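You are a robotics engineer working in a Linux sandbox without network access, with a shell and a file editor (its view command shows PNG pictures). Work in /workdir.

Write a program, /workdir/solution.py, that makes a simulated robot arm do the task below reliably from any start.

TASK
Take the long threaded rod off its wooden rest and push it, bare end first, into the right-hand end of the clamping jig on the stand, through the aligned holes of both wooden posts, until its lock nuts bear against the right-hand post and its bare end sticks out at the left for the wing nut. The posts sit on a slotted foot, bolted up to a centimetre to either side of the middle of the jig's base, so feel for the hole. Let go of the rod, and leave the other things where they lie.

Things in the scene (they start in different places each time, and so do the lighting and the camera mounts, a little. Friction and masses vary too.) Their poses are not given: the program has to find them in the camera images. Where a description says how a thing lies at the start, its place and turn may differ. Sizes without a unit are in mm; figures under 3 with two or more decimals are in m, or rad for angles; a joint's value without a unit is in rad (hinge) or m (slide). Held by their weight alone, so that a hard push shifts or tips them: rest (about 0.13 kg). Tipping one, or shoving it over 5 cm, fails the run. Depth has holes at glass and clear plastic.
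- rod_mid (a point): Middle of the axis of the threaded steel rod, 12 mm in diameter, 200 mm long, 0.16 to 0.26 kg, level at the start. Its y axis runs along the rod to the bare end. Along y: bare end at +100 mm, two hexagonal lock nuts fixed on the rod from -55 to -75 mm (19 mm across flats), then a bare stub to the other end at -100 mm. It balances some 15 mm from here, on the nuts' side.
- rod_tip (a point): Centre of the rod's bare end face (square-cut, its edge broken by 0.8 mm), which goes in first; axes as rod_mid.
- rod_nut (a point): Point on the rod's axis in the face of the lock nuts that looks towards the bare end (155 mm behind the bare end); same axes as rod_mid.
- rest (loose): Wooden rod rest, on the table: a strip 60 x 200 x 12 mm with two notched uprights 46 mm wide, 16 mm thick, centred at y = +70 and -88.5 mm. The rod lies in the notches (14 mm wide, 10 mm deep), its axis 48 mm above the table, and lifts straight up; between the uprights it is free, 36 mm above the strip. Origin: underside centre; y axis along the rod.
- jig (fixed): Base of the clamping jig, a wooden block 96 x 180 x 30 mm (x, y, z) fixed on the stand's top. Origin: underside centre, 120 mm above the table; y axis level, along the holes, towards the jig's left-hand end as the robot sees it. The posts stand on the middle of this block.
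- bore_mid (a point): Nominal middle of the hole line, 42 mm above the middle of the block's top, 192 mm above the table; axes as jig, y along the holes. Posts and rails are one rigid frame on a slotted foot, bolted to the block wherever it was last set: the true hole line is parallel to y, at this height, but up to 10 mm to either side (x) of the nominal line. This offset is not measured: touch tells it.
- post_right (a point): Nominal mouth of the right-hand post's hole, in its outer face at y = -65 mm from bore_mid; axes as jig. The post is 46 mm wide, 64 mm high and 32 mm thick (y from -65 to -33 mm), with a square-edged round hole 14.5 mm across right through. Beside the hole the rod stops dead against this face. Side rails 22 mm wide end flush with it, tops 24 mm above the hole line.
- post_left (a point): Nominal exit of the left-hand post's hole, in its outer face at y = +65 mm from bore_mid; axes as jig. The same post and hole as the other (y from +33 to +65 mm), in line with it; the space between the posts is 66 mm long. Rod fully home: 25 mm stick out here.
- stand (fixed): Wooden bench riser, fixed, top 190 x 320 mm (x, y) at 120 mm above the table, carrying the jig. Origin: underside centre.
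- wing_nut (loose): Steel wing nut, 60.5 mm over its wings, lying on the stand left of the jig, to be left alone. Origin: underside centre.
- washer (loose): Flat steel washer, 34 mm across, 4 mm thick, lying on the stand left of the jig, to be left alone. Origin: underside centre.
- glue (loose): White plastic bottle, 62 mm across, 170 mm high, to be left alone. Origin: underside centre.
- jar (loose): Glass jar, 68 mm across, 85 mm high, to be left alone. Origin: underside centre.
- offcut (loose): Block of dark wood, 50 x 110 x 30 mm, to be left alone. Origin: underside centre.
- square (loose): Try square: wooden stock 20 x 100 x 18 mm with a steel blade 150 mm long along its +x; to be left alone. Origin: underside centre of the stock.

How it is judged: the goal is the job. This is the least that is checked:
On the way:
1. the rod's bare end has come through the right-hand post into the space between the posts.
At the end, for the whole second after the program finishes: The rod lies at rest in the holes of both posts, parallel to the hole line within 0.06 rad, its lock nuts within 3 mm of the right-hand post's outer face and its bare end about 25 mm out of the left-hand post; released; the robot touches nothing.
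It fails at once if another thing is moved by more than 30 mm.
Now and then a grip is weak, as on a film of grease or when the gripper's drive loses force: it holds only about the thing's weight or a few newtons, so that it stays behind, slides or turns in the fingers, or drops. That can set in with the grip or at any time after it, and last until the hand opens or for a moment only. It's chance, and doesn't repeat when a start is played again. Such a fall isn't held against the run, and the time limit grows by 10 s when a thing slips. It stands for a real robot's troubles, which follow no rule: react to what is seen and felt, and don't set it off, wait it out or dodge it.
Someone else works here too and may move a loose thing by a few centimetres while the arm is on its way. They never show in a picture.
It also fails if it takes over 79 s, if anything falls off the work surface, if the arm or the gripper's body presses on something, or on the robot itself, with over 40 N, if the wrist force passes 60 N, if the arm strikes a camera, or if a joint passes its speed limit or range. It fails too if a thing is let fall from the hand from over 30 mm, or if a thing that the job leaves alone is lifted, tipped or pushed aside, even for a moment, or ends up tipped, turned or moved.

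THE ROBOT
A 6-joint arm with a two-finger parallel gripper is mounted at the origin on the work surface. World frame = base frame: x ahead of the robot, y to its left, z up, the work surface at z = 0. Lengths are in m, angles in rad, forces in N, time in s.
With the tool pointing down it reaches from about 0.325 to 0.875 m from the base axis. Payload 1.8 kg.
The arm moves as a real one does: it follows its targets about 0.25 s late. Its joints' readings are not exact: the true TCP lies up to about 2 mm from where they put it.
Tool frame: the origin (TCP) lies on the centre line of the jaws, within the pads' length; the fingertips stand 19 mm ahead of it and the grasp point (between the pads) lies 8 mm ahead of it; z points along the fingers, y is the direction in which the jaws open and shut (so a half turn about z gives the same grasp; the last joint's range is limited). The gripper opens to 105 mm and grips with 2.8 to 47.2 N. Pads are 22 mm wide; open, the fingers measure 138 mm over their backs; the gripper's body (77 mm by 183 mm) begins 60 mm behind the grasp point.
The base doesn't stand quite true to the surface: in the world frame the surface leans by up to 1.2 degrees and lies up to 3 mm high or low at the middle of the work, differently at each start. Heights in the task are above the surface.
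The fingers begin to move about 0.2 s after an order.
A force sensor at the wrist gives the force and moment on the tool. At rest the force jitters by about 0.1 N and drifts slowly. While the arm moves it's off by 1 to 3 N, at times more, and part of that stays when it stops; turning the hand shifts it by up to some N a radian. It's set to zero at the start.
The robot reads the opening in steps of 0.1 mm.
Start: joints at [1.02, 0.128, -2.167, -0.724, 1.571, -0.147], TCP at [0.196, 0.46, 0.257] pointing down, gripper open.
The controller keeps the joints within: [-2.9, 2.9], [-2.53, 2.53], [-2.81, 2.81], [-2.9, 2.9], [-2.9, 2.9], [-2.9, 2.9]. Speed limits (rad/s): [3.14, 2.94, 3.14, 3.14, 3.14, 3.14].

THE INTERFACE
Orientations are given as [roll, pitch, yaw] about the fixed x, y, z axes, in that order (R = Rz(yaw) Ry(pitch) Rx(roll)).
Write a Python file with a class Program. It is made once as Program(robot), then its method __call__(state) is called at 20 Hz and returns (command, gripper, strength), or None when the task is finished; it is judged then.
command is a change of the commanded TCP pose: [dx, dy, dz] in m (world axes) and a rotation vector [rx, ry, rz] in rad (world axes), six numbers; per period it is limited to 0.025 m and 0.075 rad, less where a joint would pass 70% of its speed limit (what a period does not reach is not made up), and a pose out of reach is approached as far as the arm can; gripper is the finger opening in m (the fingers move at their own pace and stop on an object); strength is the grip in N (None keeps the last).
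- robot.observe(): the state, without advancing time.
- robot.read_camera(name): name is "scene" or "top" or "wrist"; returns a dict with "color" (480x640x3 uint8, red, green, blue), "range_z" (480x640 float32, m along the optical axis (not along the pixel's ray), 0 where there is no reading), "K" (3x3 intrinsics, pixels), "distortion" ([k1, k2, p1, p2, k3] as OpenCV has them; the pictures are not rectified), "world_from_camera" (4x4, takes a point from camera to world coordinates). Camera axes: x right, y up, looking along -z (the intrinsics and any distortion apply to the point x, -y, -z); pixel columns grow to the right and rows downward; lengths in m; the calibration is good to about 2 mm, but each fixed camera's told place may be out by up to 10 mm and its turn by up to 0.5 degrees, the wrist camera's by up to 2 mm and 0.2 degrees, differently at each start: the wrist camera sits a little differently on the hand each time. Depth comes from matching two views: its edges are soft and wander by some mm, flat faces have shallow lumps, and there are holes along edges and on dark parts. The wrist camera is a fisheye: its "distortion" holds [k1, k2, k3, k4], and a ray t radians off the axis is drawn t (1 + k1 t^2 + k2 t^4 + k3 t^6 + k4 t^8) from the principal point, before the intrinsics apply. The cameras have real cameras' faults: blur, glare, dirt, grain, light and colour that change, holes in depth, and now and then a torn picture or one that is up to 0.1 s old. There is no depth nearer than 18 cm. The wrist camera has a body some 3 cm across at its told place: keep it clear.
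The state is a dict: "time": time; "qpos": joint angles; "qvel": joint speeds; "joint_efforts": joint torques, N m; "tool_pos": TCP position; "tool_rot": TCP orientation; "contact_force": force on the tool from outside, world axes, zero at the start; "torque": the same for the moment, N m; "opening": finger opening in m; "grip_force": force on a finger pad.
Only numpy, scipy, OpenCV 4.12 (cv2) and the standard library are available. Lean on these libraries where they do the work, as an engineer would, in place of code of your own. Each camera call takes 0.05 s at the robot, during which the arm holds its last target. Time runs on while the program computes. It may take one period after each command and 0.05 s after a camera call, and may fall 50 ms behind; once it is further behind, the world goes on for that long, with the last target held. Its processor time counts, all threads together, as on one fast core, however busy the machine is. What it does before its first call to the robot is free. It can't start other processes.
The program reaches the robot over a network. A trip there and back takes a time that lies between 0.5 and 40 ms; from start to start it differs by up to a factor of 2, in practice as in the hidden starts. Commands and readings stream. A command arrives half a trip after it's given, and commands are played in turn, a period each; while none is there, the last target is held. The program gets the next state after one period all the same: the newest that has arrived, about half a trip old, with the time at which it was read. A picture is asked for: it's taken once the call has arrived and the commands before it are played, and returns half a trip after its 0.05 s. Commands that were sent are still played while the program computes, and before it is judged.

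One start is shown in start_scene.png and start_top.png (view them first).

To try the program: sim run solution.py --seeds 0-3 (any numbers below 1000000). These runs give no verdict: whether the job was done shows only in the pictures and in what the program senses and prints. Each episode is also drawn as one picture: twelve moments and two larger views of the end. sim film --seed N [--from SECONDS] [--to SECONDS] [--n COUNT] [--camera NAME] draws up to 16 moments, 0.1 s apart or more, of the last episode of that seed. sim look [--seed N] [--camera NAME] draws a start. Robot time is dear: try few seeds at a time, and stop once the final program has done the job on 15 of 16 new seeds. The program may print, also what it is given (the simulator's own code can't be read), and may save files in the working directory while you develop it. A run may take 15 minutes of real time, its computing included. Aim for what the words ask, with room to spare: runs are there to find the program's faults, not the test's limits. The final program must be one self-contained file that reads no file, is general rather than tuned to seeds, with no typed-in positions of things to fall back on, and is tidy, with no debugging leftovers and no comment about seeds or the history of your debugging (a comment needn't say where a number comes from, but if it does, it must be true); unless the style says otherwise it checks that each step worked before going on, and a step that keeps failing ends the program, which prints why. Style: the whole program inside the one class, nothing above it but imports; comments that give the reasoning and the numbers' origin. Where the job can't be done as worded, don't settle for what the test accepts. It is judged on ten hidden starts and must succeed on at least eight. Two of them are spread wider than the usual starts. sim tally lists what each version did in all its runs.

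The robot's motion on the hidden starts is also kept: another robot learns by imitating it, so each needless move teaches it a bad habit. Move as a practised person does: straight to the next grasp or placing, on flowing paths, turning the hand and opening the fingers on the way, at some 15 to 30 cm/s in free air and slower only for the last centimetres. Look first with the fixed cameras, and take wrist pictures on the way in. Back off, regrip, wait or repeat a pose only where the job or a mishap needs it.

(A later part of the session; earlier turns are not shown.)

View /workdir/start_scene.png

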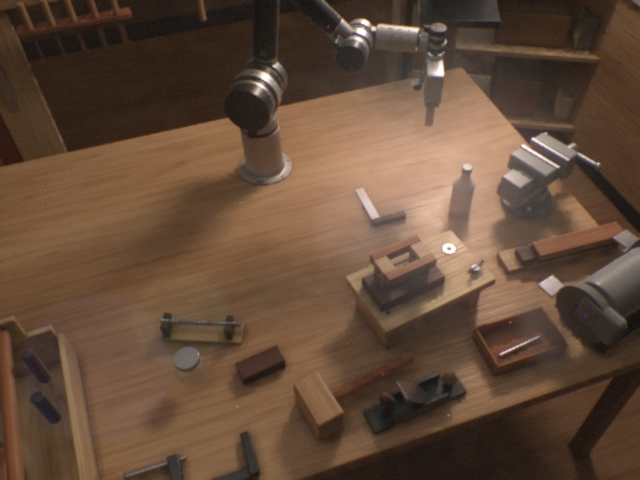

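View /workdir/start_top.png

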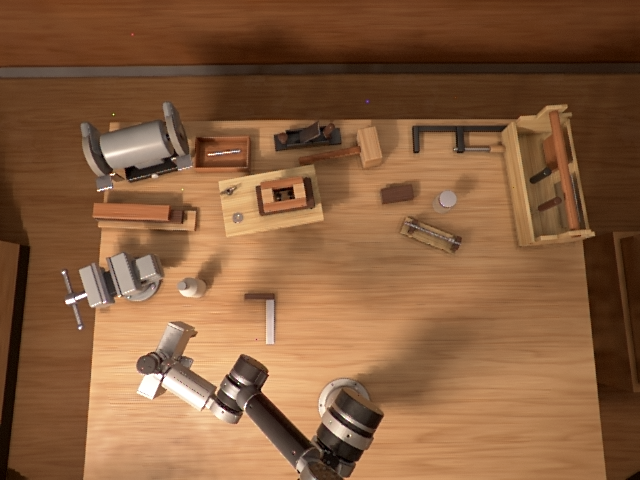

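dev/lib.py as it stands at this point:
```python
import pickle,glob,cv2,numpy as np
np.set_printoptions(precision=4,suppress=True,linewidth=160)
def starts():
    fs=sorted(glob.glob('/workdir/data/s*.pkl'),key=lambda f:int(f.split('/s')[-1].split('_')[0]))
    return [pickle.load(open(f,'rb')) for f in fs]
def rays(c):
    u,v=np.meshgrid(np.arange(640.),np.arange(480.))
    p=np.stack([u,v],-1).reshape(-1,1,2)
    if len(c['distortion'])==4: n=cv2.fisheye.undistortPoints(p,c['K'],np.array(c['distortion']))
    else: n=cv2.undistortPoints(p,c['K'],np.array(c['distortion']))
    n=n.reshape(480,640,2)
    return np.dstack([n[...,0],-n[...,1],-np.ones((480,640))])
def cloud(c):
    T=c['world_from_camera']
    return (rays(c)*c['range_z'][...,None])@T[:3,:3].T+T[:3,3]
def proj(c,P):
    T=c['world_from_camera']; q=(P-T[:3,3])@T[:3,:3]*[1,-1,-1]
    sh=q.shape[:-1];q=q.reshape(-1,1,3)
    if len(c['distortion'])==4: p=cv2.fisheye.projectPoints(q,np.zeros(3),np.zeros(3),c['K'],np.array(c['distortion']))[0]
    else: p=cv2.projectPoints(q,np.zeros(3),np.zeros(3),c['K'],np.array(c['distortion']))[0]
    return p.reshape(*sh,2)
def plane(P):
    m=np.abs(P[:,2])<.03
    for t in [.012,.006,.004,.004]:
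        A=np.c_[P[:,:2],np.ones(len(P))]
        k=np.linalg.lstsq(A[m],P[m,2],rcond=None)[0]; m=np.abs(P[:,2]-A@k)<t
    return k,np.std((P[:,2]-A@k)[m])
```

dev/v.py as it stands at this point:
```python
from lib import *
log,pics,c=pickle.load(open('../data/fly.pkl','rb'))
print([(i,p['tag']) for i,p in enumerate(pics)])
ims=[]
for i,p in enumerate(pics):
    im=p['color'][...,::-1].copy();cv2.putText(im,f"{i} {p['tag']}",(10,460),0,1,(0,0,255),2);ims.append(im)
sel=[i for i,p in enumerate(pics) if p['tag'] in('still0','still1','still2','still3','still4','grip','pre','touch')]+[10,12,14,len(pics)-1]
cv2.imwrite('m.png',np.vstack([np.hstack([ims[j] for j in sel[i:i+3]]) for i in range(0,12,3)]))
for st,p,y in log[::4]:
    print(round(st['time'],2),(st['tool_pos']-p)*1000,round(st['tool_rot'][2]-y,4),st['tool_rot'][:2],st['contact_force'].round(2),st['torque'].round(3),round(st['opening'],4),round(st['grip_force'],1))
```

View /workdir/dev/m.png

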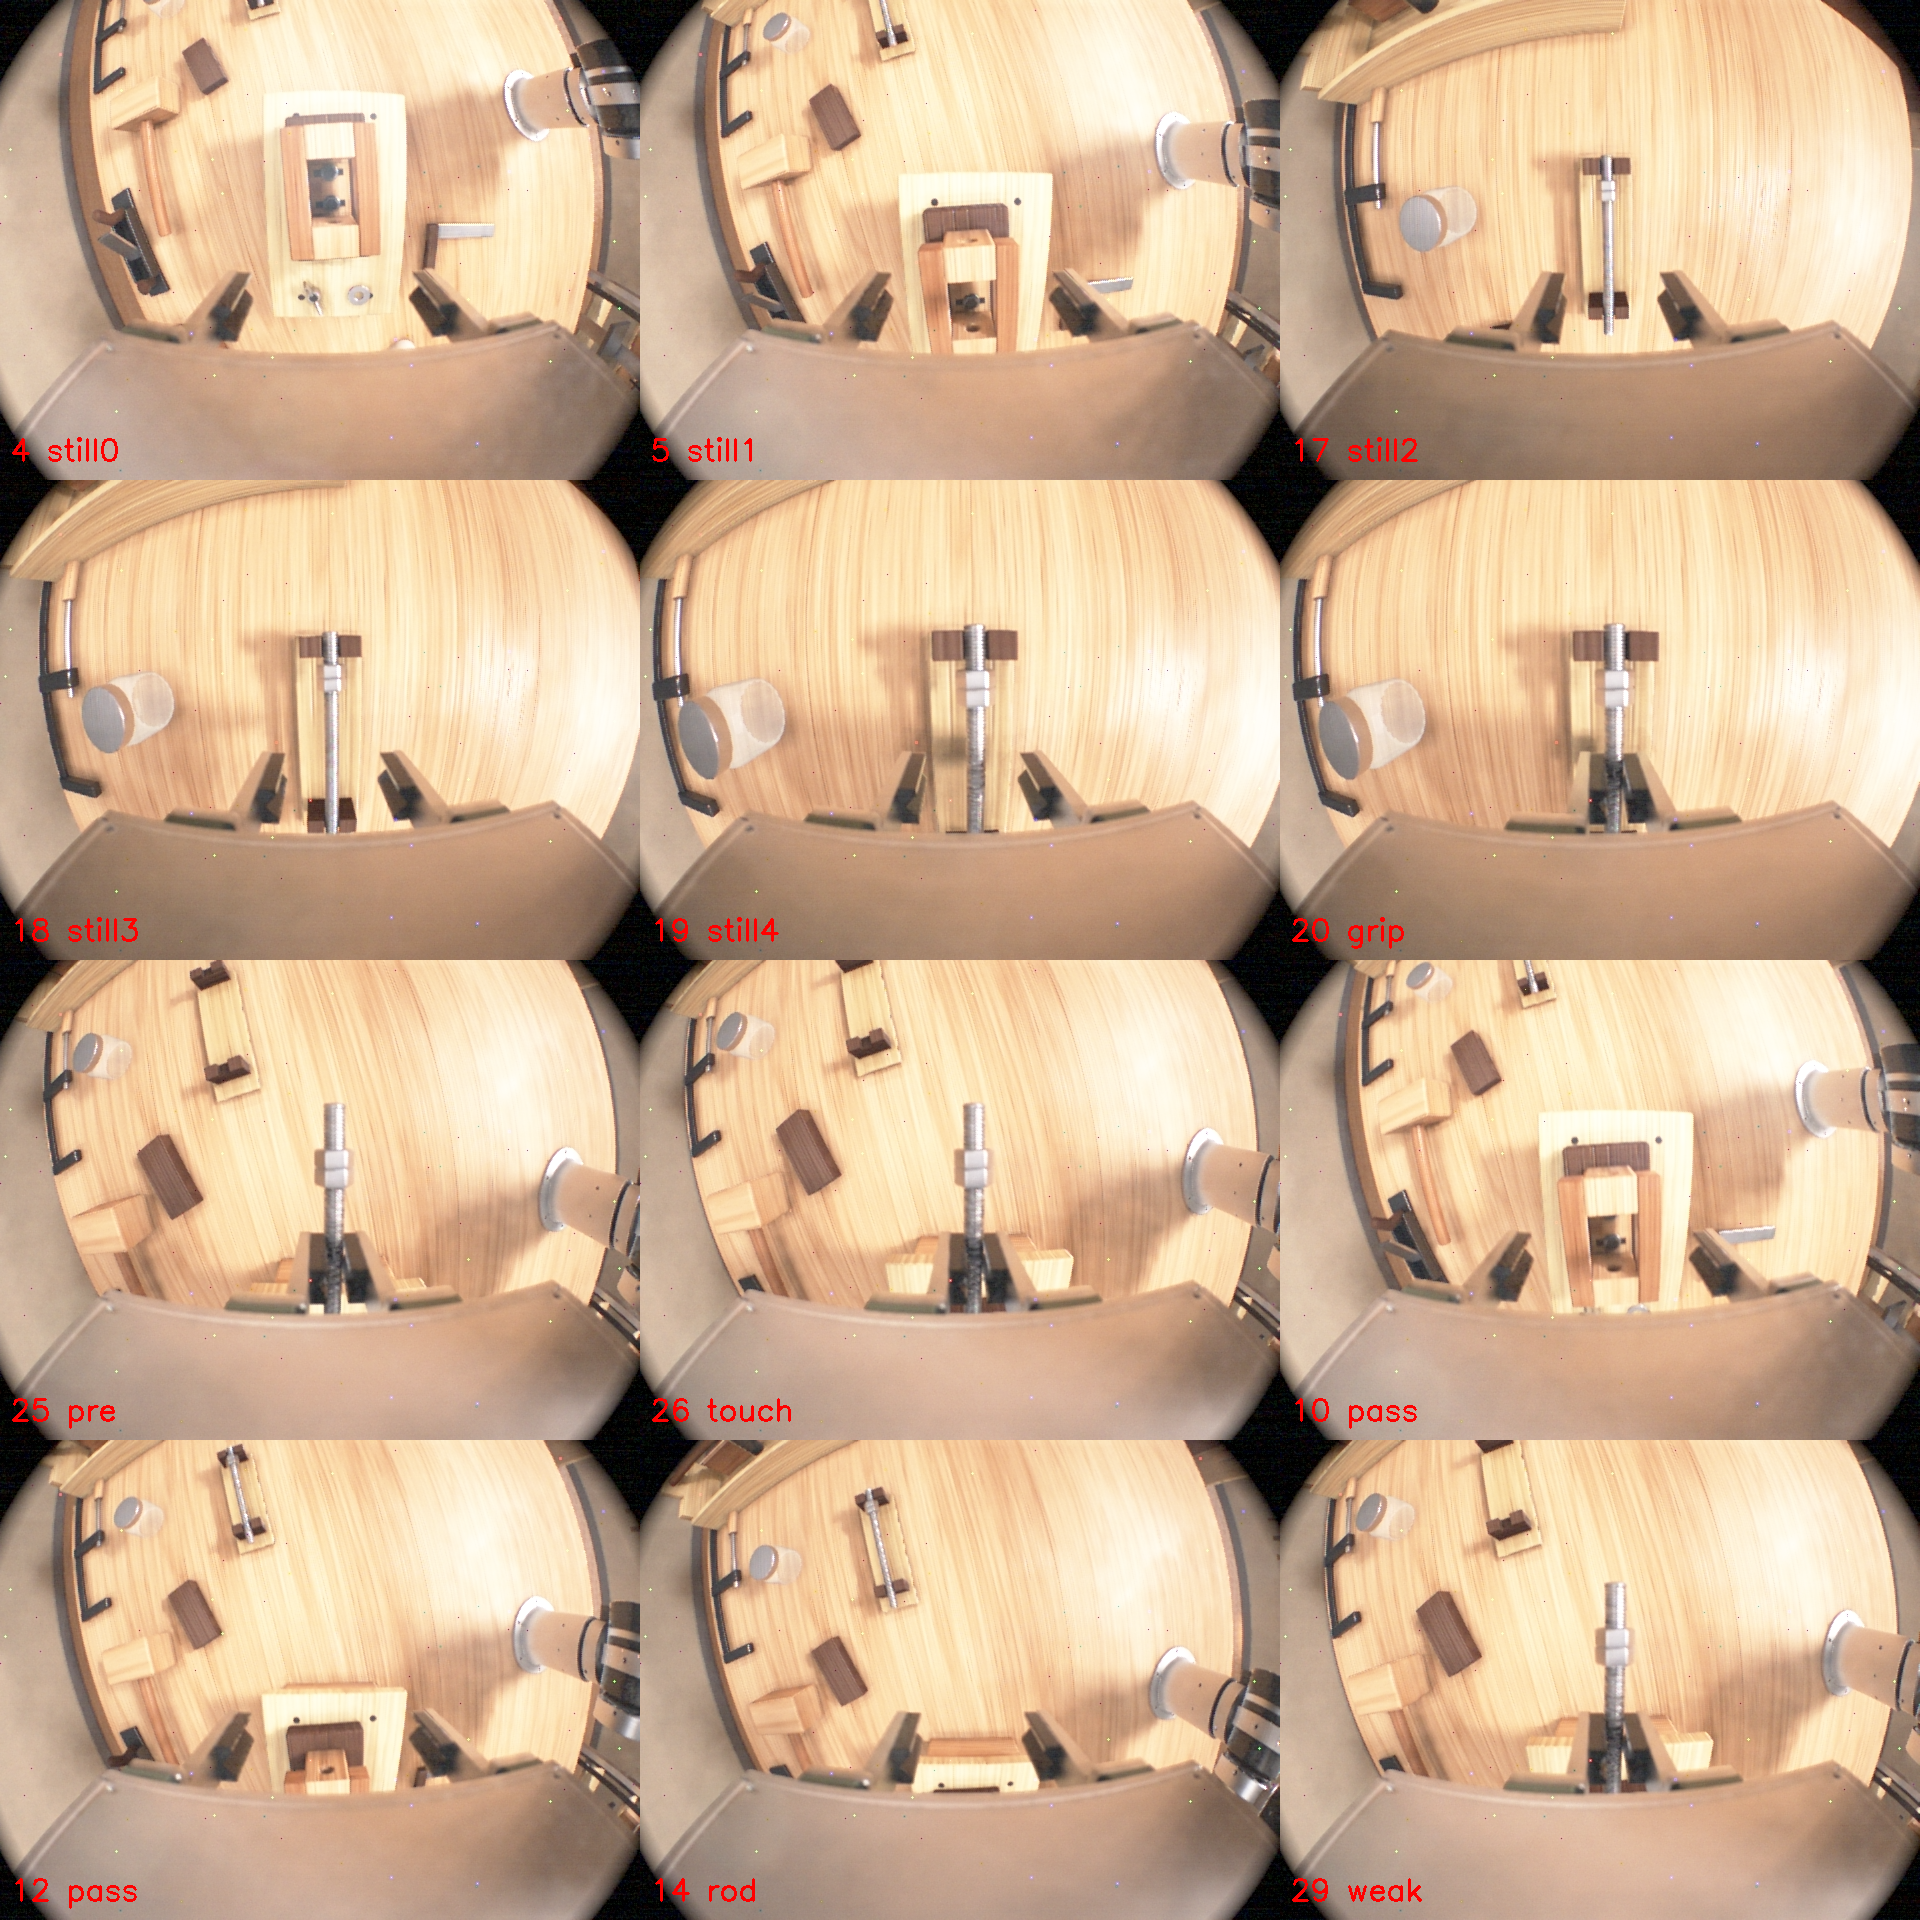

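```bash
cd /workdir/dev; cat > v.py <<'E'
from lib import *
log,pics,c=pickle.load(open('../data/fly.pkl','rb'))
for st,p,y in log:
    if 23.7<st['time']<27.4: print(round(st['time'],2),(p*1000).round(1),(st['tool_pos']*1000).round(1),st['qpos'],st['joint_efforts'].round(1),st['contact_force'].round(1),st['torque'].round(2))
ims=[cv2.resize(pics[i]['color'][y:y+230,230:430,::-1],None,fx=3,fy=3,interpolation=cv2.INTER_CUBIC) for i,y in [(4,80),(9,100),(10,130),(5,160),(18,130),(25,120)]]
cv2.imwrite('m.png',np.vstack([np.hstack(ims[:3]),np.hstack(ims[3:])]))
E
python3 v.py
```

View /workdir/dev/m.png

```text
23.71 [470.6 -77.4 205.4] [469.4 -79.7 206.3] [-0.3223  0.1982 -2.3134 -0.9409  1.5708  1.4743] [11.4 -9.6 19.3 -5.1 -0.1  0.7] [-1.3 -9.6 -2.1] [-0.33  0.04 -0.09]
23.76 [470.7 -76.9 205.4] [469.5 -79.2 206.3] [-0.3213  0.1982 -2.3134 -0.9408  1.5708  1.4754] [11.4 -8.4 20.1 -5.  -0.1  0.7] [-1.  -9.4 -2.2] [-0.33  0.03 -0.09]
23.81 [470.8 -76.4 205.4] [469.6 -78.7 206.3] [-0.3202  0.1982 -2.3134 -0.9409  1.5708  1.4764] [11.4 -7.1 21.  -4.9 -0.1  0.7] [-0.7 -9.4 -2.4] [-0.33  0.04 -0.09]
23.86 [470.9 -75.9 205.4] [469.6 -78.2 206.3] [-0.3191  0.1982 -2.3135 -0.9408  1.5708  1.4775] [11.4 -5.8 21.9 -4.9 -0.1  0.7] [-0.8 -9.4 -2.4] [-0.34  0.04 -0.09]
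23.91 [471.  -75.4 205.4] [469.8 -77.7 206.3] [-0.318   0.1982 -2.3134 -0.9408  1.5708  1.4785] [11.4 -4.5 21.6 -4.8 -0.1  0.7] [-1.2 -9.5 -2.9] [-0.32  0.09 -0.09]
23.96 [471.1 -75.  205.4] [470.3 -77.3 206.7] [-0.317   0.1982 -2.3123 -0.9409  1.5708  1.4796] [11.4 -3.1 20.2 -4.7 -0.1  0.7] [-0.4 -9.4 -2.4] [-0.33  0.03 -0.08]
24.01 [471.2 -74.5 205.4] [470.8 -77.  207.1] [-0.3159  0.1982 -2.3114 -0.9408  1.5708  1.4807] [11.4 -1.7 20.  -4.6 -0.1  0.7] [-1.1 -9.4 -2.3] [-0.34  0.03 -0.09]
24.06 [471.4 -74.  205.4] [471.1 -76.6 207.3] [-0.3149  0.1981 -2.3109 -0.9409  1.5708  1.4817] [11.4 -0.2 20.2 -4.5 -0.1  0.7] [-1.  -9.3 -2.7] [-0.33  0.03 -0.09]
24.11 [471.5 -73.5 205.4] [471.2 -76.1 207.3] [-0.3138  0.1982 -2.3108 -0.9408  1.5708  1.4828] [11.4  1.3 20.3 -4.4 -0.1  0.7] [-0.7 -9.2 -2.4] [-0.33  0.03 -0.08]
24.16 [471.6 -73.  205.4] [471.4 -75.6 207.3] [-0.3128  0.1983 -2.3106 -0.9409  1.5708  1.4838] [11.4  0.4 20.3 -4.3 -0.1  0.7] [-0.9 -9.3 -2. ] [-0.33  0.03 -0.08]
24.21 [471.7 -72.5 205.4] [471.5 -75.1 207.1] [-0.3117  0.199  -2.3104 -0.9409  1.5708  1.4849] [11.4 -1.5 20.3 -4.2 -0.1  0.7] [-0.8 -9.5 -2.2] [-0.34  0.03 -0.09]
24.26 [471.8 -72.  205.4] [471.5 -74.6 206.7] [-0.3107  0.1998 -2.3104 -0.9409  1.5708  1.486 ] [11.4 -2.7 20.4 -4.1 -0.1  0.7] [-0.5 -9.5 -2.4] [-0.33  0.03 -0.09]
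24.31 [471.9 -71.5 205.4] [471.6 -74.1 206.6] [-0.3096  0.2003 -2.3102 -0.9409  1.5708  1.487 ] [11.4 -3.1 20.4 -4.  -0.1  0.7] [-0.8 -9.6 -2.4] [-0.34  0.04 -0.09]
24.36 [472.  -71.1 205.4] [471.7 -73.7 206.4] [-0.3086  0.2007 -2.3101 -0.9408  1.5707  1.488 ] [11.5 -3.  20.4 -3.9 -0.1  0.7] [ -1.2 -10.2  -2.3] [-0.47  0.06 -0.09]
24.41 [472.  -71.1 205.4] [471.8 -73.4 206.4] [-0.3077  0.2009 -2.3099 -0.9408  1.5703  1.4891] [13.  -2.7 20.3 -3.8 -0.1  0.7] [ -1.9 -13.7  -2.3] [-1.12  0.21 -0.07]
24.46 [472.  -71.1 205.4] [471.9 -73.3 206.4] [-0.3072  0.2009 -2.3097 -0.9408  1.5696  1.4901] [14.4 -2.4 20.2 -3.6  0.3  0.7] [ -2.5 -15.4  -2.4] [-1.38  0.29 -0.06]
24.51 [472.  -71.1 205.4] [471.9 -73.1 206.4] [-0.3066  0.201  -2.3096 -0.9408  1.5687  1.4911] [15.1 -2.3 20.2 -3.6  0.5  0.7] [ -2.9 -17.1  -2.3] [-1.69  0.38 -0.05]
24.56 [472.  -71.1 205.4] [472.  -73.1 206.5] [-0.306   0.201  -2.3095 -0.9409  1.5679  1.4917] [15.5 -2.2 20.2 -3.6  0.8  0.7] [ -3.2 -18.2  -2.3] [-1.92  0.44 -0.04]
24.61 [472.  -71.1 205.4] [472.  -73.  206.5] [-0.3056  0.201  -2.3094 -0.9408  1.5672  1.4924] [16.  -2.2 20.1 -3.6  1.   0.7] [ -3.3 -19.   -2.3] [-2.1   0.5  -0.04]
24.66 [472.  -71.1 205.4] [472.  -72.9 206.5] [-0.3053  0.2011 -2.3093 -0.9408  1.5669  1.4929] [16.3 -2.3 20.1 -3.6  1.1  0.7] [ -3.6 -19.5  -2.4] [-2.2   0.52 -0.03]
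24.71 [472.  -71.1 205.4] [472.1 -72.9 206.5] [-0.3052  0.2011 -2.3093 -0.9408  1.5666  1.4932] [16.6 -2.3 20.1 -3.6  1.2  0.7] [ -3.8 -20.1  -2.5] [-2.28  0.54 -0.04]
24.76 [472.  -71.1 205.4] [472.1 -72.9 206.5] [-0.305   0.2011 -2.3093 -0.9408  1.5665  1.4934] [16.7 -2.3 20.2 -3.6  1.2  0.8] [ -4.  -20.2  -2.5] [-2.31  0.54 -0.03]
24.81 [472.  -71.1 205.4] [472.1 -72.9 206.5] [-0.305   0.2012 -2.3093 -0.9409  1.5664  1.4936] [16.8 -2.3 20.2 -3.6  1.3  0.7] [ -4.1 -20.4  -2.4] [-2.33  0.57 -0.03]
24.86 [472.  -71.1 205.4] [472.1 -72.9 206.5] [-0.305   0.2011 -2.3093 -0.9409  1.5664  1.4937] [16.9 -2.3 20.2 -3.6  1.3  0.8] [ -3.8 -20.4  -2.4] [-2.34  0.57 -0.02]
24.91 [472.  -71.1 205.4] [472.1 -72.9 206.5] [-0.3049  0.2011 -2.3093 -0.9409  1.5663  1.4938] [16.9 -2.3 20.1 -3.6  1.3  0.7] [ -4.1 -20.5  -2.4] [-2.35  0.56 -0.02]
24.96 [472.  -71.1 205.4] [472.1 -72.9 206.5] [-0.3049  0.2011 -2.3093 -0.9408  1.5663  1.4939] [16.9 -2.3 20.2 -3.6  1.3  0.7] [ -4.1 -20.5  -2.5] [-2.36  0.57 -0.02]
25.01 [472.  -71.1 205.4] [472.1 -72.9 206.5] [-0.3049  0.2011 -2.3092 -0.9408  1.5663  1.4939] [16.9 -2.3 20.2 -3.5  1.3  0.8] [ -4.2 -20.6  -2.3] [-2.36  0.58 -0.02]
25.06 [472.  -71.1 205.4] [472.1 -72.9 206.6] [-0.3049  0.2011 -2.3092 -0.9409  1.5663  1.4939] [16.9 -2.3 20.2 -3.6  1.3  0.7] [ -4.  -20.6  -2.3] [-2.37  0.58 -0.01]
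25.11 [472.  -71.1 205.4] [472.1 -72.9 206.5] [-0.3049  0.2011 -2.3092 -0.9408  1.5663  1.4939] [17.  -2.3 20.2 -3.6  1.3  0.8] [ -4.1 -20.6  -2.5] [-2.37  0.57 -0.03]
25.16 [472.  -71.1 205.4] [472.1 -72.9 206.6] [-0.3049  0.2011 -2.3092 -0.9409  1.5662  1.4939] [16.9 -2.3 20.2 -3.6  1.3  0.7] [ -4.  -20.7  -2.4] [-2.37  0.57 -0.02]
25.21 [472.  -71.1 205.4] [472.1 -72.9 206.5] [-0.3049  0.2011 -2.3092 -0.9409  1.5662  1.4939] [16.9 -2.3 20.2 -3.6  1.3  0.8] [ -4.  -20.5  -2.3] [-2.37  0.58 -0.02]
25.26 [472.  -71.1 205.4] [472.1 -72.8 206.5] [-0.3048  0.2011 -2.3093 -0.9409  1.5662  1.4939] [17.  -2.3 20.2 -3.6  1.3  0.8] [ -4.1 -20.6  -2.5] [-2.37  0.58 -0.01]
25.31 [472.  -71.1 205.4] [472.1 -72.9 206.5] [-0.3049  0.2011 -2.3092 -0.9408  1.5662  1.4939] [17.  -2.3 20.2 -3.6  1.3  0.8] [ -4.  -20.6  -2.3] [-2.37  0.57 -0.03]
25.36 [472.  -71.1 205.4] [472.1 -72.8 206.5] [-0.3048  0.2011 -2.3093 -0.9409  1.5662  1.4939] [17.  -2.3 20.2 -3.5  1.3  0.7] [ -4.  -20.6  -2.5] [-2.37  0.57 -0.02]
25.41 [472.  -71.2 205.4] [472.1 -72.9 206.5] [-0.3049  0.2011 -2.3092 -0.9409  1.5662  1.4939] [17.  -2.3 20.2 -3.6  1.3  0.7] [ -4.1 -20.5  -2.5] [-2.37  0.58 -0.02]
25.52 [471.9 -71.6 205.4] [472.1 -72.9 206.5] [-0.3049  0.2011 -2.3093 -0.9409  1.5662  1.4939] [17.  -2.3 20.2 -3.6  1.3  0.8] [ -4.  -20.6  -2.5] [-2.37  0.58 -0.02]
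25.57 [471.7 -72.3 205.4] [472.1 -72.9 206.5] [-0.3049  0.2011 -2.3092 -0.9409  1.5662  1.4939] [16.9 -2.3 20.2 -3.6  1.3  0.7] [ -4.1 -20.6  -2.4] [-2.38  0.58 -0.03]
25.62 [471.6 -73.1 205.4] [472.1 -72.8 206.5] [-0.3048  0.2011 -2.3093 -0.9408  1.5662  1.4939] [16.6 -2.3 20.1 -3.6  1.3  0.7] [ -4.  -20.7  -2.4] [-2.37  0.58 -0.02]
25.68 [471.4 -74.  205.4] [472.1 -72.9 206.5] [-0.3049  0.2011 -2.3092 -0.9409  1.5662  1.4939] [15.7 -2.4 20.1 -3.6  1.3  0.7] [ -4.  -20.6  -2.5] [-2.37  0.57 -0.02]
25.73 [471.1 -74.9 205.4] [472.1 -72.9 206.5] [-0.3049  0.2011 -2.3092 -0.9409  1.5662  1.4939] [14.  -2.6 20.  -3.6  1.3  0.5] [ -4.  -20.7  -2.4] [-2.38  0.57 -0.03]
25.77 [471.  -75.7 205.4] [472.1 -72.9 206.5] [-0.3049  0.2011 -2.3093 -0.9409  1.5662  1.4939] [11.5 -2.9 19.8 -3.6  1.3  0.3] [ -4.  -20.5  -2.4] [-2.37  0.58 -0.01]
25.82 [470.8 -76.4 205.4] [472.1 -72.9 206.6] [-0.3049  0.2011 -2.3092 -0.9409  1.5662  1.4939] [ 8.5 -3.2 19.6 -3.6  1.3 -0.1] [ -4.1 -20.6  -2.5] [-2.37  0.57 -0.02]
25.88 [470.7 -76.8 205.4] [472.1 -72.9 206.6] [-0.3049  0.2011 -2.3092 -0.9409  1.5662  1.4939] [ 5.2 -3.5 19.4 -3.6  1.3 -0.5] [ -4.  -20.5  -2.3] [-2.38  0.57 -0.02]
25.93 [470.7 -76.9 205.4] [472.1 -72.9 206.5] [-0.3048  0.2011 -2.3092 -0.9409  1.5662  1.4932] [ 1.8 -3.9 19.2 -3.6  1.3 -0.6] [ -3.9 -20.7  -2.4] [-2.38  0.54 -0.04]
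25.98 [470.7 -76.9 205.4] [472.1 -72.9 206.5] [-0.3049  0.2012 -2.3092 -0.9409  1.5663  1.4917] [-1.4 -4.2 19.  -3.7  1.3 -0.7] [ -3.8 -20.7  -2.4] [-2.39  0.5  -0.07]
26.02 [470.7 -76.9 205.4] [472.1 -72.9 206.5] [-0.3049  0.2012 -2.3092 -0.9409  1.5663  1.4903] [-4.  -4.5 18.8 -3.7  1.3 -0.7] [ -3.5 -20.8  -2.4] [-2.4   0.46 -0.09]
26.07 [470.7 -76.9 205.4] [472.1 -72.9 206.5] [-0.3049  0.2011 -2.3092 -0.9409  1.5662  1.4891] [-5.8 -4.7 18.6 -3.7  1.3 -0.7] [ -3.2 -20.9  -2.3] [-2.41  0.43 -0.11]
26.12 [470.7 -76.9 205.4] [472.1 -72.9 206.5] [-0.3049  0.2011 -2.3092 -0.9409  1.5663  1.4882] [-6.9 -4.8 18.5 -3.7  1.3 -0.7] [ -2.9 -20.9  -2.3] [-2.42  0.41 -0.11]
26.18 [470.7 -76.9 205.4] [472.1 -72.9 206.5] [-0.3049  0.2012 -2.3092 -0.9409  1.5662  1.4878] [-7.6 -4.9 18.4 -3.7  1.3 -0.7] [ -3.  -20.9  -2.5] [-2.42  0.4  -0.12]
26.23 [470.7 -76.9 205.4] [472.1 -72.9 206.5] [-0.3049  0.2011 -2.3092 -0.9409  1.5663  1.4873] [-8.  -4.9 18.4 -3.7  1.3 -0.7] [ -3.  -20.9  -2.4] [-2.42  0.39 -0.14]
26.27 [470.7 -76.9 205.4] [472.1 -72.9 206.6] [-0.3049  0.2011 -2.3091 -0.9409  1.5662  1.4869] [-8.3 -5.  18.4 -3.7  1.3 -0.7] [ -3.  -21.   -2.4] [-2.43  0.38 -0.14]
26.32 [470.7 -76.9 205.4] [472.1 -72.9 206.6] [-0.3049  0.2011 -2.3092 -0.9409  1.5663  1.4868] [-8.4 -5.  18.3 -3.7  1.3 -0.7] [ -2.9 -21.   -2.4] [-2.43  0.38 -0.14]
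26.38 [470.7 -76.9 205.4] [472.1 -72.9 206.6] [-0.3049  0.2011 -2.3092 -0.9409  1.5662  1.4866] [-8.5 -5.  18.3 -3.7  1.3 -0.8] [ -2.8 -21.   -2.4] [-2.43  0.38 -0.15]
26.43 [470.7 -76.9 205.4] [472.1 -72.9 206.5] [-0.3049  0.2011 -2.3092 -0.9409  1.5662  1.4865] [-8.6 -5.  18.3 -3.7  1.3 -0.8] [ -2.8 -21.   -2.6] [-2.44  0.38 -0.15]
26.48 [470.7 -76.9 205.4] [472.1 -72.9 206.5] [-0.3049  0.2012 -2.3092 -0.9409  1.5663  1.4865] [-8.7 -5.  18.3 -3.7  1.3 -0.8] [ -2.9 -21.1  -2.5] [-2.43  0.37 -0.16]
26.52 [470.7 -76.9 205.4] [472.1 -72.9 206.5] [-0.3048  0.2011 -2.3092 -0.9409  1.5663  1.4864] [-8.7 -5.  18.3 -3.8  1.3 -0.8] [ -2.9 -20.9  -2.4] [-2.43  0.37 -0.15]
26.57 [470.7 -76.9 205.4] [472.1 -72.9 206.6] [-0.3049  0.2011 -2.3092 -0.9409  1.5663  1.4864] [-8.7 -5.  18.3 -3.7  1.3 -0.8] [ -2.8 -21.   -2.5] [-2.43  0.38 -0.15]
26.62 [470.7 -76.9 205.4] [472.1 -72.6 206.5] [-0.3048  0.2011 -2.3093 -0.9408  1.5674  1.486 ] [-8.7 -5.  18.3 -3.7  1.3 -0.7] [ -2.5 -12.9  -2.8] [-0.85  0.22 -0.1 ]
26.68 [470.7 -76.9 205.4] [472.1 -72.6 206.5] [-0.3047  0.2012 -2.3093 -0.9408  1.5673  1.486 ] [-10.1  -5.2  18.2  -3.7   1.3  -0.8] [ -1.6 -12.9  -2.7] [-1.    0.16 -0.1 ]
26.73 [470.7 -76.9 205.4] [472.2 -72.6 206.5] [-0.3048  0.2011 -2.3092 -0.9409  1.5673  1.4851] [-12.7  -5.8  17.8  -3.6   1.6  -0.7] [ -1.4 -12.7  -2.4] [-0.95  0.12 -0.1 ]
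26.77 [470.7 -76.9 205.4] [472.1 -72.8 206.5] [-0.3057  0.2011 -2.3093 -0.9409  1.5688  1.4845] [-11.8  -6.3  17.4  -3.5   1.2  -0.7] [ -1.3 -11.1  -2.6] [-0.65  0.07 -0.1 ]
26.82 [470.7 -76.9 205.4] [472.2 -73.2 206.5] [-0.3071  0.2011 -2.3092 -0.9409  1.5702  1.484 ] [-11.9  -6.9  17.   -3.5   0.9  -0.7] [-1.3 -9.6 -2.5] [-0.36  0.04 -0.09]
26.88 [470.7 -76.9 205.4] [472.1 -73.7 206.5] [-0.3085  0.2011 -2.3092 -0.9409  1.5706  1.4835] [-11.9  -7.4  16.6  -3.4   0.8  -0.7] [-1.3 -9.4 -2.5] [-0.32  0.04 -0.09]
26.93 [470.7 -76.9 205.4] [472.  -74.4 206.5] [-0.3099  0.2011 -2.3093 -0.9409  1.5705  1.4832] [-11.6  -8.   16.2  -3.3   0.9  -0.7] [-1.1 -9.2 -2.4] [-0.34  0.04 -0.08]
26.98 [470.7 -76.9 205.4] [471.8 -75.  206.5] [-0.3112  0.2012 -2.3093 -0.9408  1.5705  1.4829] [-11.5  -8.6  15.8  -3.2   0.9  -0.7] [-1.1 -9.5 -2.2] [-0.33  0.04 -0.09]
27.02 [470.7 -76.9 205.4] [471.8 -75.5 206.5] [-0.3121  0.2011 -2.3093 -0.9409  1.5705  1.4828] [-11.4  -9.1  15.4  -3.1   0.9  -0.7] [-0.9 -9.6 -2.4] [-0.34  0.03 -0.08]
27.15 [470.7 -76.9 205.4] [471.7 -76.3 206.5] [-0.3138  0.2011 -2.3092 -0.9408  1.5706  1.4824] [-11.4 -10.5  14.4  -2.9   1.   -0.7] [-0.8 -9.4 -2.4] [-0.33  0.03 -0.09]
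27.2 [470.7 -76.9 205.4] [471.6 -76.4 206.5] [-0.3142  0.2011 -2.3093 -0.9409  1.5706  1.4823] [-11.5 -11.1  14.   -2.8   1.   -0.7] [-1.  -9.4 -2.3] [-0.32  0.03 -0.08]
27.25 [470.7 -76.9 205.4] [471.6 -76.5 206.5] [-0.3144  0.2011 -2.3093 -0.9409  1.5705  1.4822] [-11.5 -11.7  13.6  -2.7   1.   -0.7] [-0.8 -9.4 -2.5] [-0.32  0.03 -0.08]
27.3 [470.7 -76.9 205.4] [471.6 -76.6 206.5] [-0.3146  0.2011 -2.3092 -0.9409  1.5706  1.4821] [-11.5 -12.2  13.2  -2.7   1.   -0.7] [-0.7 -9.3 -2.5] [-0.33  0.04 -0.08]
27.35 [470.7 -76.9 205.4] [471.6 -76.7 206.5] [-0.3147  0.2011 -2.3092 -0.9409  1.5705  1.482 ] [-11.5 -12.8  12.8  -2.6   1.   -0.7] [-0.8 -9.3 -2.5] [-0.34  0.03 -0.08]
```

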